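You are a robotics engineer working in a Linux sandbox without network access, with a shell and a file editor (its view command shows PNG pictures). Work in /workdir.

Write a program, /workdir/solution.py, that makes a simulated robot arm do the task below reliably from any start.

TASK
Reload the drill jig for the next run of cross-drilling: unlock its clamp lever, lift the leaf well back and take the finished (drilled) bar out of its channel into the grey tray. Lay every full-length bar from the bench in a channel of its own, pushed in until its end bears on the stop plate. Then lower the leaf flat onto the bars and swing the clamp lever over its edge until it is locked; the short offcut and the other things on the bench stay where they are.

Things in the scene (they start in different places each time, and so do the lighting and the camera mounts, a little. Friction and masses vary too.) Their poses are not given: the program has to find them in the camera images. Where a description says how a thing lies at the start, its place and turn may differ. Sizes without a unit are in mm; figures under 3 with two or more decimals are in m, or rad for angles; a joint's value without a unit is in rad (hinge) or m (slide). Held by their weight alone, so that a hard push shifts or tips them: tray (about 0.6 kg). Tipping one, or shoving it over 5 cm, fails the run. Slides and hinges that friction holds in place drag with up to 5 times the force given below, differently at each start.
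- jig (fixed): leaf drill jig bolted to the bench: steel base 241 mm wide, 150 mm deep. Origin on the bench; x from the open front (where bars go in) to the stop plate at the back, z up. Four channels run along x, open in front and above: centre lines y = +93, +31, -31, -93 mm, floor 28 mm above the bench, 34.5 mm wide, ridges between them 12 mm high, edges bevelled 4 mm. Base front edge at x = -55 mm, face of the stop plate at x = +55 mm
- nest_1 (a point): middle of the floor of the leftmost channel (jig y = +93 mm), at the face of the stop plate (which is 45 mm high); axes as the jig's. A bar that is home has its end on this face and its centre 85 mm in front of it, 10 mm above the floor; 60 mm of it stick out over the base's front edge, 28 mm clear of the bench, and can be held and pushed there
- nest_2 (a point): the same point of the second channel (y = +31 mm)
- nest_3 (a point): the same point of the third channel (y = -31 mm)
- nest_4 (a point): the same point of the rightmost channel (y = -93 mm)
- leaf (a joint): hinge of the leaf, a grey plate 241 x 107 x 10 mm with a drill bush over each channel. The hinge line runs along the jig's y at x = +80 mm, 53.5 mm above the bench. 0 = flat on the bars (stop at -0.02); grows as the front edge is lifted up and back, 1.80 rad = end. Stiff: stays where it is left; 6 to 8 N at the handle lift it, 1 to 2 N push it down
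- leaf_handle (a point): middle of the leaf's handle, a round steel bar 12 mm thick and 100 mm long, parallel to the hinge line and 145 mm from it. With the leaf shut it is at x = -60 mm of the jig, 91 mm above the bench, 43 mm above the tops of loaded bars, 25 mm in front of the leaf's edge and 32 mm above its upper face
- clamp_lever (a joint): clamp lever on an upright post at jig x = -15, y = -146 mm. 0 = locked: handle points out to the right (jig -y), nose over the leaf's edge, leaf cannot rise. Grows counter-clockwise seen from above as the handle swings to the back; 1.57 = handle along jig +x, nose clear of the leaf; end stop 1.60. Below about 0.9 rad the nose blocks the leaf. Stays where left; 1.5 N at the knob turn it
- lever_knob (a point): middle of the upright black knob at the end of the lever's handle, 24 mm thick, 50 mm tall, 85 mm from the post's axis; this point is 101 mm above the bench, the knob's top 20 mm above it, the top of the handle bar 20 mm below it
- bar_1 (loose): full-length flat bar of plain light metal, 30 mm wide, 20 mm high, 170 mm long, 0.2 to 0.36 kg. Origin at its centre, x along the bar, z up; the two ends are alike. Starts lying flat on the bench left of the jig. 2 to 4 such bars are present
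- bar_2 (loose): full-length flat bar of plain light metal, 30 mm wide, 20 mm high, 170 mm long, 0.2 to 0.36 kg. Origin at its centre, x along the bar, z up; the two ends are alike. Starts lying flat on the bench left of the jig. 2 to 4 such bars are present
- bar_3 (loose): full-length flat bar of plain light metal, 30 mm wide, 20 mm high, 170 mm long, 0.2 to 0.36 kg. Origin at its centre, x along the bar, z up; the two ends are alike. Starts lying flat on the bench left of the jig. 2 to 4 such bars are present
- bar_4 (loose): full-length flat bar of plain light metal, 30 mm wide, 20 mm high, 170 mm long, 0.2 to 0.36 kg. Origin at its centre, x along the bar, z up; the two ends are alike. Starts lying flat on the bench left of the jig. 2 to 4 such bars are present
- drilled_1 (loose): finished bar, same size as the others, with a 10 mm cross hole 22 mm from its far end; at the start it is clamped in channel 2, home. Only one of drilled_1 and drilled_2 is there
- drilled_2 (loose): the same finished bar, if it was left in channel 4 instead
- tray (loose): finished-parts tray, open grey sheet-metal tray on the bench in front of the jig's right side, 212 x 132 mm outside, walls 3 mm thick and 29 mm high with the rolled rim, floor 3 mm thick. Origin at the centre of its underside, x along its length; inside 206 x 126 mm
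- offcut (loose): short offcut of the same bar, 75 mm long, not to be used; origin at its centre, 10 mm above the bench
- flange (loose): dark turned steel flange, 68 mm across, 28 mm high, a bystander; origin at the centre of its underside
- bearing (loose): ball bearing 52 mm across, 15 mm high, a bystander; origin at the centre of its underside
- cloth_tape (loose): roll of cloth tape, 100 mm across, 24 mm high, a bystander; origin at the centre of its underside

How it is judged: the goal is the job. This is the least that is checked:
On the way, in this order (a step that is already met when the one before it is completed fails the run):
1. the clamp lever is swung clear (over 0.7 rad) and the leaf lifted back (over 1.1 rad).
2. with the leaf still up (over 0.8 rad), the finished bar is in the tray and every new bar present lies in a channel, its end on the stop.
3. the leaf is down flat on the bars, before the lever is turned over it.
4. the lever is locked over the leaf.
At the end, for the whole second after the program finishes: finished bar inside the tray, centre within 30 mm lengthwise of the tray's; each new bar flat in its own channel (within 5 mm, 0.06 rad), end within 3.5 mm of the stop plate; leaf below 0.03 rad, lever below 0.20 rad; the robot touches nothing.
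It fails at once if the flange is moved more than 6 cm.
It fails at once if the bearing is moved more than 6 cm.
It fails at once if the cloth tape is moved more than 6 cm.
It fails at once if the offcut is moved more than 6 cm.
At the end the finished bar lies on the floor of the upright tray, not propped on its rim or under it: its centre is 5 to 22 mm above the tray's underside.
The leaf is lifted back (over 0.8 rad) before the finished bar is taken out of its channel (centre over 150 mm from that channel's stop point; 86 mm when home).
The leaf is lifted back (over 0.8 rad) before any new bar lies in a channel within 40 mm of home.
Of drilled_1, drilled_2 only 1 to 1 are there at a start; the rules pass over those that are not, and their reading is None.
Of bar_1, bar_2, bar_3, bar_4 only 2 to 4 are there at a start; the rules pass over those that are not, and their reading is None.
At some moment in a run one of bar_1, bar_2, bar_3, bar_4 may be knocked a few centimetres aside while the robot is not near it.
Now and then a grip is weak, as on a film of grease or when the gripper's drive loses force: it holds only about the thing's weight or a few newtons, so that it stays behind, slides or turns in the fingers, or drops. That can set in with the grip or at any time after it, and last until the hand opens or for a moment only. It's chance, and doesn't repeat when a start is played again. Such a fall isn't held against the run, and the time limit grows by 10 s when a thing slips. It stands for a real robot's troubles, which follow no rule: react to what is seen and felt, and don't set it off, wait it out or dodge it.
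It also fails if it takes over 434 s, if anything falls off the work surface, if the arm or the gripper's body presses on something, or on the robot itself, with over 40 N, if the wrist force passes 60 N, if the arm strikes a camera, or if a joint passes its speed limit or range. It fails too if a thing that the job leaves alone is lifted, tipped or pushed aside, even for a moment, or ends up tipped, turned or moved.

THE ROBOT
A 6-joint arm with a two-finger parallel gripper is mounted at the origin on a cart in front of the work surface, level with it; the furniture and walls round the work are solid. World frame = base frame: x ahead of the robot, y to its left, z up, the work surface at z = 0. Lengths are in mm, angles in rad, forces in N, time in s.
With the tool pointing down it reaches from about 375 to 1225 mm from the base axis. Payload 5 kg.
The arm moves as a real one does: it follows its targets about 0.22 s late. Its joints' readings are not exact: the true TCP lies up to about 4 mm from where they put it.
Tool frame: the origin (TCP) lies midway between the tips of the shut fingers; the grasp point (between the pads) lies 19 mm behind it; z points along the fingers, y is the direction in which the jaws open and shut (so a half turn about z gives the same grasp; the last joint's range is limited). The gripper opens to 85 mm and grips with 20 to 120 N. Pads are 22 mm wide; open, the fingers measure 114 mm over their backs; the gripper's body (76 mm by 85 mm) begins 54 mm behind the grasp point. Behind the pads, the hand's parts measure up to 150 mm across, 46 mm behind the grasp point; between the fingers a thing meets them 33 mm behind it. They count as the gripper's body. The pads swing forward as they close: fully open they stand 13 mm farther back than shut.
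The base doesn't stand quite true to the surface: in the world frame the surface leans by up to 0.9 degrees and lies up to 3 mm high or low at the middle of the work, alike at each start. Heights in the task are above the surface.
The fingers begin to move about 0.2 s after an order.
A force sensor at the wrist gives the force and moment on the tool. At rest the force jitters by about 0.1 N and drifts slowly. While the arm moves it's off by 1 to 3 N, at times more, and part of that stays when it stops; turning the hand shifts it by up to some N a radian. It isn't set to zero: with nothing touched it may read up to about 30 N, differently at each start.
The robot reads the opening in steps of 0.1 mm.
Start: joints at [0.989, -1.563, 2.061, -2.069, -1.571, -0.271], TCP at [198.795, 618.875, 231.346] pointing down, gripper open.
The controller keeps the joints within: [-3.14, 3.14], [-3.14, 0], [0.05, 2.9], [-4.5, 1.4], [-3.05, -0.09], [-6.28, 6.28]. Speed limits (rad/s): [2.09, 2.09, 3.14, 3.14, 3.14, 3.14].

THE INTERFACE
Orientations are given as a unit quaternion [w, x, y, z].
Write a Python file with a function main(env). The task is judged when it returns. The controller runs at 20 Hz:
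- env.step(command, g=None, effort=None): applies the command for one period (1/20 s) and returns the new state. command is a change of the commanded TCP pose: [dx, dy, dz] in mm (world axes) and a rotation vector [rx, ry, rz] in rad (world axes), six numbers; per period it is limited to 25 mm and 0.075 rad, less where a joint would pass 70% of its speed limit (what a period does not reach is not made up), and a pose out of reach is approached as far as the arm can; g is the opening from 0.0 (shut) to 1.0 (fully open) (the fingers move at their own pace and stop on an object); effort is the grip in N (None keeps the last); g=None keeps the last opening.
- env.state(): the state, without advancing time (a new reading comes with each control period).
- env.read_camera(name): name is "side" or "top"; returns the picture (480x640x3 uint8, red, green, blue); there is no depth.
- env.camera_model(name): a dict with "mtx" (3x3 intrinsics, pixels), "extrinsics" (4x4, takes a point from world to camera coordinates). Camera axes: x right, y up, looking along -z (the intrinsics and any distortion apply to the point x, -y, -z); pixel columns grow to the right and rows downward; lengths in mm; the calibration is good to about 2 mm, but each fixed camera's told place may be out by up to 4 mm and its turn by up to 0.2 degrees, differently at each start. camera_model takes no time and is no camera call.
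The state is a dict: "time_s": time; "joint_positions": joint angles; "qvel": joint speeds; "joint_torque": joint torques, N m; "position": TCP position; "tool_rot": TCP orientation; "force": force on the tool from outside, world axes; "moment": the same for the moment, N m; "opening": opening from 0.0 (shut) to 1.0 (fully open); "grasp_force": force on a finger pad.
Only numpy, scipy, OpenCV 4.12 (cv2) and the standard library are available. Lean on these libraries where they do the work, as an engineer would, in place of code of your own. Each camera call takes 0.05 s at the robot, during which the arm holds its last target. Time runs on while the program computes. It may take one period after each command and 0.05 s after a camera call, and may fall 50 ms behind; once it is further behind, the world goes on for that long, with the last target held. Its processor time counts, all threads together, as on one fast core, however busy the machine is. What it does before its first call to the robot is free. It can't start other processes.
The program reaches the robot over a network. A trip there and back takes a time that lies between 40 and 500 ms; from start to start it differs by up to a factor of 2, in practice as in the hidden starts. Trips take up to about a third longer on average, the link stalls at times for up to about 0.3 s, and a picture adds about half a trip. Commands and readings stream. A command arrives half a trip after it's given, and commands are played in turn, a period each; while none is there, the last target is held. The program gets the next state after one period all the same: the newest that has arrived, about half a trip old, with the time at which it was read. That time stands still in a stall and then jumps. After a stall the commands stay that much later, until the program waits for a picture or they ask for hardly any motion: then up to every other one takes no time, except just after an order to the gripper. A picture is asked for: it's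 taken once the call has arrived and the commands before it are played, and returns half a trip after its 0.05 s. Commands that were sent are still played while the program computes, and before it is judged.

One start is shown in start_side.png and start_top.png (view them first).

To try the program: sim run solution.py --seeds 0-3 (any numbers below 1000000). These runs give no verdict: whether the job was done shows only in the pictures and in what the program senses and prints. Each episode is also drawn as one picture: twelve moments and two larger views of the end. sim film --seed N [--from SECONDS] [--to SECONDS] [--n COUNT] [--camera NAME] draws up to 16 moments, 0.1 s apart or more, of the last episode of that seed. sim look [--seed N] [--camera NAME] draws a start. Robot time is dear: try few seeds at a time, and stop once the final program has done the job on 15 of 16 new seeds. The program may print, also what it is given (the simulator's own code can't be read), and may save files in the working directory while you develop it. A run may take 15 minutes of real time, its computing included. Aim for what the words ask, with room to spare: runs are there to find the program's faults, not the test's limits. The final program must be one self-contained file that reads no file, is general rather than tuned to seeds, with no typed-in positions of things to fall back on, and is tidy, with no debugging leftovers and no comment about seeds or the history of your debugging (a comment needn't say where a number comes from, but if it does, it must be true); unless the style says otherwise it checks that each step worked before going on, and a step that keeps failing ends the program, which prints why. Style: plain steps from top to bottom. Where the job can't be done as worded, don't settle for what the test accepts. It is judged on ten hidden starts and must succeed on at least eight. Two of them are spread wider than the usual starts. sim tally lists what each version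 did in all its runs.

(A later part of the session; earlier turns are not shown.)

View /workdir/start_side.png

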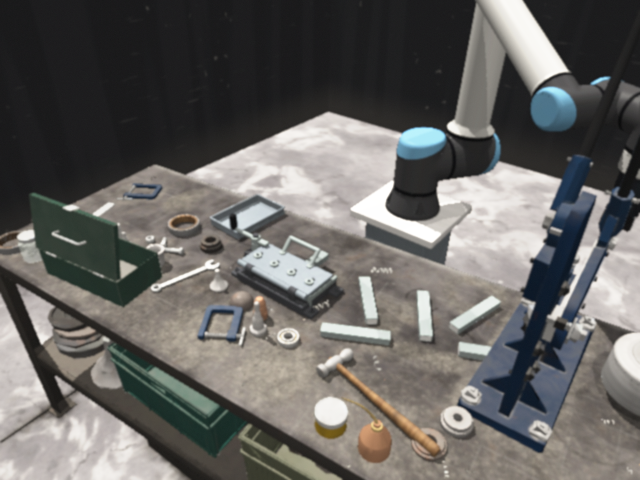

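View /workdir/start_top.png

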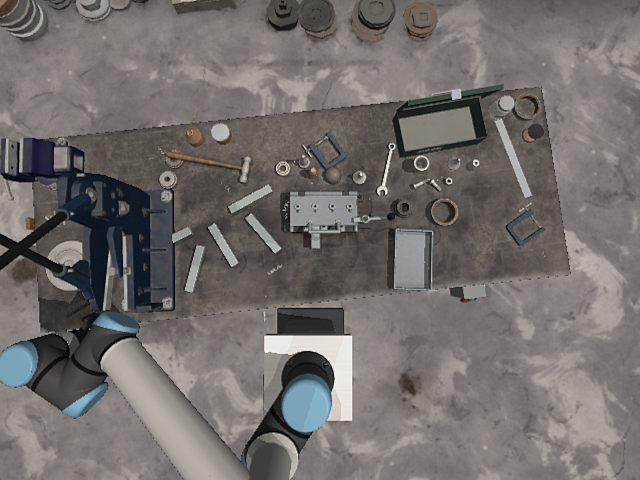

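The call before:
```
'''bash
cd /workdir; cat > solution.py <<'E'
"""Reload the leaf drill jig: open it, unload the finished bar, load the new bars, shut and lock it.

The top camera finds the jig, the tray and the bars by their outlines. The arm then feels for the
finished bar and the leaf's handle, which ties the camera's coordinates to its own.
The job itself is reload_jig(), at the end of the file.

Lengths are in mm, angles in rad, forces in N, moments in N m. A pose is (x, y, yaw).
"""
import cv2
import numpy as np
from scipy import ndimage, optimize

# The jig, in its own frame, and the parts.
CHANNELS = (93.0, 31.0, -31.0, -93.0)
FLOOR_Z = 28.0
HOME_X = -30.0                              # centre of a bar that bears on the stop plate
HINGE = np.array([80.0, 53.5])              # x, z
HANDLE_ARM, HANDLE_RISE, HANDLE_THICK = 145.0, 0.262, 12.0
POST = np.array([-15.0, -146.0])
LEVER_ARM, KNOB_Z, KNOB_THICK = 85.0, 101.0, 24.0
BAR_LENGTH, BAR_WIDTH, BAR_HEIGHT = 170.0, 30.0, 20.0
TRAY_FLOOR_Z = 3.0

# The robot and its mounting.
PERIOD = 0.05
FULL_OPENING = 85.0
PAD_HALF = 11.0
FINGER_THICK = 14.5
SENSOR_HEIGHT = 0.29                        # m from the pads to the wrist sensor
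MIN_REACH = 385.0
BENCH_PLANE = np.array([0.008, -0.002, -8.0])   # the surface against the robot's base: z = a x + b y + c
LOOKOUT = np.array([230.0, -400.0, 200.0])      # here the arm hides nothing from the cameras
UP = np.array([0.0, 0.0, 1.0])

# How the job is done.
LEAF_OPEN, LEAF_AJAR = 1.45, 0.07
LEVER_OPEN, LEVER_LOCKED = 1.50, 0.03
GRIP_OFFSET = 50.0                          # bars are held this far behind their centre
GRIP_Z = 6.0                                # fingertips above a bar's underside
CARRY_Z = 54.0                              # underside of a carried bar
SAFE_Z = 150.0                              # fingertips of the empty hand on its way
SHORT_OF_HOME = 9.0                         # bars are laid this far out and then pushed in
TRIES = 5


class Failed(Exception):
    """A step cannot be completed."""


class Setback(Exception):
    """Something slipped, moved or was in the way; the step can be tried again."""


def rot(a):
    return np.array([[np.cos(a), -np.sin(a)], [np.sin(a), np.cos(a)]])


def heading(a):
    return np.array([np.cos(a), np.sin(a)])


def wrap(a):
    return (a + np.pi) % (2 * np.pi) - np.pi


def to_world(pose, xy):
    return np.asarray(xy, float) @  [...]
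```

```text
0 3 3 50.0 54 True (-65, 240) [([478.0, 468.0], 0.86), ([750.0, 239.0], 0.5)] 6.1 2.4 0.0
1 3 3 50.0 54 True (-140, 315) [([425.0, 279.0], 0.82), ([431.0, 185.0], 0.81)] 6.4 2.7 0.0
2 3 3 50.0 54 True (-115, 240) [([766.0, 408.0], 0.49), ([750.0, 234.0], 0.45)] 7.2 3.0 0.0
3 3 3 50.0 54 True (-115, 215) [([454.0, 432.0], 0.95), ([747.0, 236.0], 0.44)] 6.4 2.6 0.0
4 2 2 50.0 54 True (-115, 215) [([557.0, 408.0], 0.94), ([758.0, 405.0], 0.5)] 11.9 2.9 0.0
5 2 2 50.0 54 True (-140, 215) [([491.0, 406.0], 0.95), ([761.0, 404.0], 0.51)] 12.3 2.9 0.0
6 5 4 50.0 54 True (-65, 215) [([553.0, 432.0], 0.94), ([225.0, 507.0], 0.6)] 11.6 2.5 0.0
7 4 4 50.0 54 True (-90, 240) [([763.0, 407.0], 0.51), ([749.0, 241.0], 0.47)] 6.3 2.8 0.1
8 3 3 50.0 54 True (-140, 290) [([495.0, 401.0], 0.95), ([747.0, 240.0], 0.48)] 12.3 2.9 0.0
9 3 3 50.0 54 True (-115, 265) [([448.0, 426.0], 0.94), ([271.0, 39.0], 0.56)] 12.1 2.9 0.0
10 3 3 50.0 54 True (-90, 215) [([515.0, 453.0], 0.9), ([747.0, 239.0], 0.47)] 6.4 2.7 0.0
11 4 4 50.0 54 True (-65, 215) [([458.0, 462.0], 0.92), ([740.0, 230.0], 0.46)] 6.3 3.0 0.0
12 2 2 50.0 54 True (-115, 215) [([516.0, 432.0], 0.94), ([763.0, 407.0], 0.5)] 12.4 2.7 0.0
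13 1 1 50.0 54 True (-90, 215) [([444.0, 104.0], 0.83), ([362.0, 151.0], 0.83)] 6.6 3.1 0.0
14 4 4 50.0 54 True (-115, 240) [([488.0, 454.0], 0.92), ([745.0, 245.0], 0.43)] 6.1 2.6 0.0
15 3 3 50.0 54 True (-90, 340) [([485.0, 426.0], 0.95), ([760.0, 408.0], 0.48)] 12.5 2.7 0.0
100 2 2 50.0 54 True (-115, 215) [([532.0, 443.0], 0.93), ([748.0, 240.0], 0.46)] 6.3 2.9 0.0
101 3 3 50.0 54 True (-65, 215) [([762.0, 406.0], 0.49), ([269.0, 55.0], 0.49)] 6.5 2.9 0.0
102 2 2 50.0 53 True (-40, 215) [([547.0, 447.0], 0.93), ([748.0, 238.0], 0.53)] 6.8 3.0 0.0
103 2 2 50.0 54 True (-115, 215) [([519.0, 464.0], 0.93), ([751.0, 242.0], 0.46)] 6.1 2.6 0.0
104 2 2 50.0 54 True (-140, 215) [([515.0, 414.0], 0.91), ([748.0, 239.0], 0.46)] 11.0 2.5 0.0
105 3 3 50.0 54 True (-115, 215) [([509.0, 369.0], 0.96), ([750.0, 240.0], 0.47)] 11.1 3.0 0.0
106 3 3 50.0 54 True (-90, 215) [([538.0, 468.0], 0.86), ([264.0, 47.0], 0.56)] 6.0 2.4 0.0
107 3 3 50.0 54 True (-115, 215) [([733.0, 265.0], 0.5), ([748.0, 240.0], 0.47)] 5.6 2.8 0.0
108 1 1 50.0 54 True (-115, 240) [([495.0, 396.0], 0.95), ([449.0, 166.0], 0.84)] 10.2 2.7 0.0
109 2 2 50.0 54 True (-140, 215) [([462.0, 450.0], 0.95), ([751.0, 238.0], 0.46)] 5.9 2.9 0.0
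110 1 1 50.0 54 True (-115, 240) [([374.0, 365.0], 0.93), ([406.0, 184.0], 0.83)] 11.3 2.4 0.0
111 2 2 50.0 54 True (-115, 290) [([426.0, 464.0], 0.83), ([755.0, 258.0], 0.51)] 6.4 2.7 0.0
112 3 3 50.0 54 True (-90, 215) [([470.0, 473.0], 0.69), ([748.0, 240.0], 0.47)] 5.6 2.7 0.0
113 3 3 50.0 54 True (-140, 340) [([546.0, 466.0], 0.93), ([749.0, 240.0], 0.45)] 5.9 2.5 0.0
114 2 2 50.0 54 True (-115, 215) [([484.0, 475.0], 0.73), ([748.0, 240.0], 0.47)] 5.9 2.8 0.0
115 4 4 50.0 54 True (-115, 240) [([461.0, 439.0], 0.92), ([235.0, 62.0], 0.54)] 6.3 2.9 0.0
116 4 4 50.0 54 True (-90, 240) [([515.0, 431.0], 0.95), ([239.0, 43.0], 0.67)] 10.1 2.4 0.0
117 2 2 50.0 54 True (-115, 215) [([519.0, 412.0], 0.93), ([753.0, 258.0], 0.49)] 10.0 2.8 0.0
118 3 3 50.0 54 True (-140, 215) [([612.0, 455.0], 0.8), ([764.0, 406.0], 0.47)] 5.5 2.4 0.0
119 1 1 50.0 54 True (-115, 265) [([478.0, 208.0], 0.84), ([562.0, 254.0], 0.83)] 6.5 3.5 0.0
120 3 3 50.0 54 True (-65, 215) [([466.0, 442.0], 0.95), ([764.0, 407.0], 0.52)] 6.4 2.8 0.0
121 2 2 50.0 54 True (-140, 265) [([502.0, 393.0], 0.94), ([390.0, 161.0], 0.54)] 10.5 2.4 0.0
122 2 2 50.0 49 True (-40, 215) [([521.0, 411.0], 0.94), ([749.0, 239.0], 0.43)] 9.9 2.6 0.0
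123 4 4 50.0 54 True (-65, 215) [([572.0, 467.0], 0.92), ([747.0, 231.0], 0.56)] 5.6 2.4 0.0
124 2 2 50.0 54 True (-115, 290) [([529.0, 413.0], 0.95), ([234.0, 60.0], 0.53)] 10.0 2.5 0.0
125 3 3 50.0 54 True (-140, 240) [([469.0, 142.0], 0.84), ([546.0, 196.0], 0.84)] 5.6 3.0 0.0
126 4 4 50.0 54 True (-40, 265) [([234.0, 5.0], 0.6), ([748.0, 239.0], 0.45)] 6.2 2.7 0.0
127 4 4 50.0 53 True (-140, 265) [([368.0, 308.0], 0.94), ([748.0, 238.0], 0.42)] 10.2 2.7 0.0
128 2 2 50.0 54 True (-65, 215) [([545.0, 462.0], 0.91), ([229.0, 194.0], 0.48)] 6.2 2.6 0.0
129 3 3 50.0 54 True (-40, 215) [([541.0, 413.0], 0.93), ([273.0, -0.0], 0.53)] 10.2 2.4 0.0
130 3 3 50.0 54 True (-90, 215) [([552.0, 429.0], 0.94), ([762.0, 406.0], 0.51)] 10.9 2.6 0.0
131 1 1 50.0 54 True (-90, 215) [([496.0, 453.0], 0.93), ([358.0, 246.0], 0.83)] 5.5 2.4 0.0
132 2 2 50.0 54 True (-115, 265) [([529.0, 449.0], 0.87), ([273.0, 57.0], 0.44)] 5.5 2.7 0.0
133 4 4 50.0 54 True (-65, 215) [([364.0, 387.0], 0.94), ([748.0, 237.0], 0.42)] 10.8 2.4 0.0
134 4 4 50.0 54 True (-65, 215) [([513.0, 461.0], 0.91), ([748.0, 239.0], 0.43)] 5.7 2.4 0.0
135 2 2 50.0 54 True (-115, 290) [([506.0, 424.0], 0.94), ([230.0, -2.0], 0.63)] 11.7 3.0 0.0
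136 3 3 50.0 54 True (-115, 240) [([762.0, 405.0], 0.5), ([748.0, 240.0], 0.45)] 5.4 2.4 0.0
137 2 2 50.0 54 True (-115, 240) [([424.0, 469.0], 0.8), ([748.0, 239.0], 0.45)] 5.5 2.8 0.0
138 3 3 50.0 54 True (-115, 265) [([271.0, 57.0], 0.45), ([749.0, 239.0], 0.43)] 6.0 2.4 0.0
139 3 3 50.0 54 True (-115, 290) [([466.0, 453.0], 0.93), ([504.0, 155.0], 0.81)] 6.4 2.7 0.0
140 3 3 50.0 54 True (-115, 215) [([489.0, 458.0], 0.92), ([747.0, 231.0], 0.55)] 5.6 2.4 0.0
141 2 2 50.0 54 True (-90, 215) [([426.0, 460.0], 0.94), ([749.0, 239.0], 0.45)] 5.5 2.5 0.0
142 2 2 50.0 51 True (-115, 215) [([558.0, 467.0], 0.84), ([748.0, 239.0], 0.47)] 6.0 2.4 0.0
143 4 4 50.0 54 True (-115, 215) [([231.0, 188.0], 0.45), ([748.0, 239.0], 0.43)] 5.7 2.6 0.0
144 4 4 50.0 54 True (-90, 215) [([762.0, 406.0], 0.47), ([748.0, 239.0], 0.47)] 6.5 2.9 0.0
145 4 4 50.0 54 True (-90, 215) [([657.0, 399.0], 0.95), ([762.0, 405.0], 0.49)] 10.3 2.7 0.0
146 4 4 50.0 54 True (-115, 290) [([729.0, 266.0], 0.53), ([275.0, 32.0], 0.48)] 5.8 2.7 0.0
147 4 4 50.0 54 True (-140, 240) [([523.0, 458.0], 0.91), ([762.0, 406.0], 0.51)] 6.6 2.8 0.0
148 4 4 50.0 54 True (-115, 240) [([501.0, 458.0], 0.94), ([265.0, 63.0], 0.51)] 6.8 3.4 0.1
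149 2 2 50.0 54 True (-115, 290) [([549.0, 428.0], 0.92), ([749.0, 240.0], 0.44)] 10.5 2.4 0.0
150 4 4 50.0 54 True (-140, 215) [([593.0, 390.0], 0.49), ([749.0, 240.0], 0.47)] 6.3 2.5 0.0
151 3 2 50.0 54 True (-115, 265) [([628.0, 278.0], 0.89), ([754.0, 258.0], 0.52)] 10.1 2.6 0.0
152 2 2 50.0 51 True (-115, 215) [([502.0, 458.0], 0.93), ([763.0, 406.0], 0.48)] 6.5 2.8 0.0
153 4 4 50.0 54 True (-40, 215) [([493.0, 393.0], 0.94), ([273.0, 35.0], 0.56)] 12.5 2.8 0.0
154 3 3 50.0 54 True (-90, 240) [([352.0, 436.0], 0.92), ([801.0, 7.0], 0.53)] 5.8 2.5 0.0
155 3 3 50.0 54 True (-65, 215) [([381.0, 256.0], 0.83), ([416.0, 206.0], 0.73)] 6.0 2.5 0.0
156 4 4 50.0 54 True (-90, 215) [([746.0, 229.0], 0.41), ([764.0, 225.0], 0.41)] 5.6 2.5 0.0
157 2 2 50.0 48 True (-140, 240) [([476.0, 408.0], 0.96), ([379.0, 240.0], 0.84)] 11.0 2.8 0.0
158 3 3 50.0 54 True (-115, 240) [([482.0, 451.0], 0.91), ([748.0, 239.0], 0.46)] 7.0 3.3 0.0
159 3 3 50.0 54 True (-115, 240) [([511.0, 434.0], 0.92), ([761.0, 403.0], 0.49)] 5.9 2.4 0.0
160 4 4 50.0 47 True (-65, 215) [([620.0, 479.0], 0.93), ([825.0, 485.0], 0.46)] 6.0 2.4 0.0
161 3 3 50.0 54 True (-115, 215) [([486.0, 462.0], 0.89), ([748.0, 239.0], 0.47)] 5.8 2.5 0.0
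162 2 2 50.0 54 True (-115, 265) [([629.0, 354.0], 0.92), ([747.0, 235.0], 0.61)] 11.8 3.4 0.0
163 2 2 50.0 54 True (-115, 240) [([527.0, 390.0], 0.95), ([749.0, 238.0], 0.44)] 12.5 2.4 0.0
```

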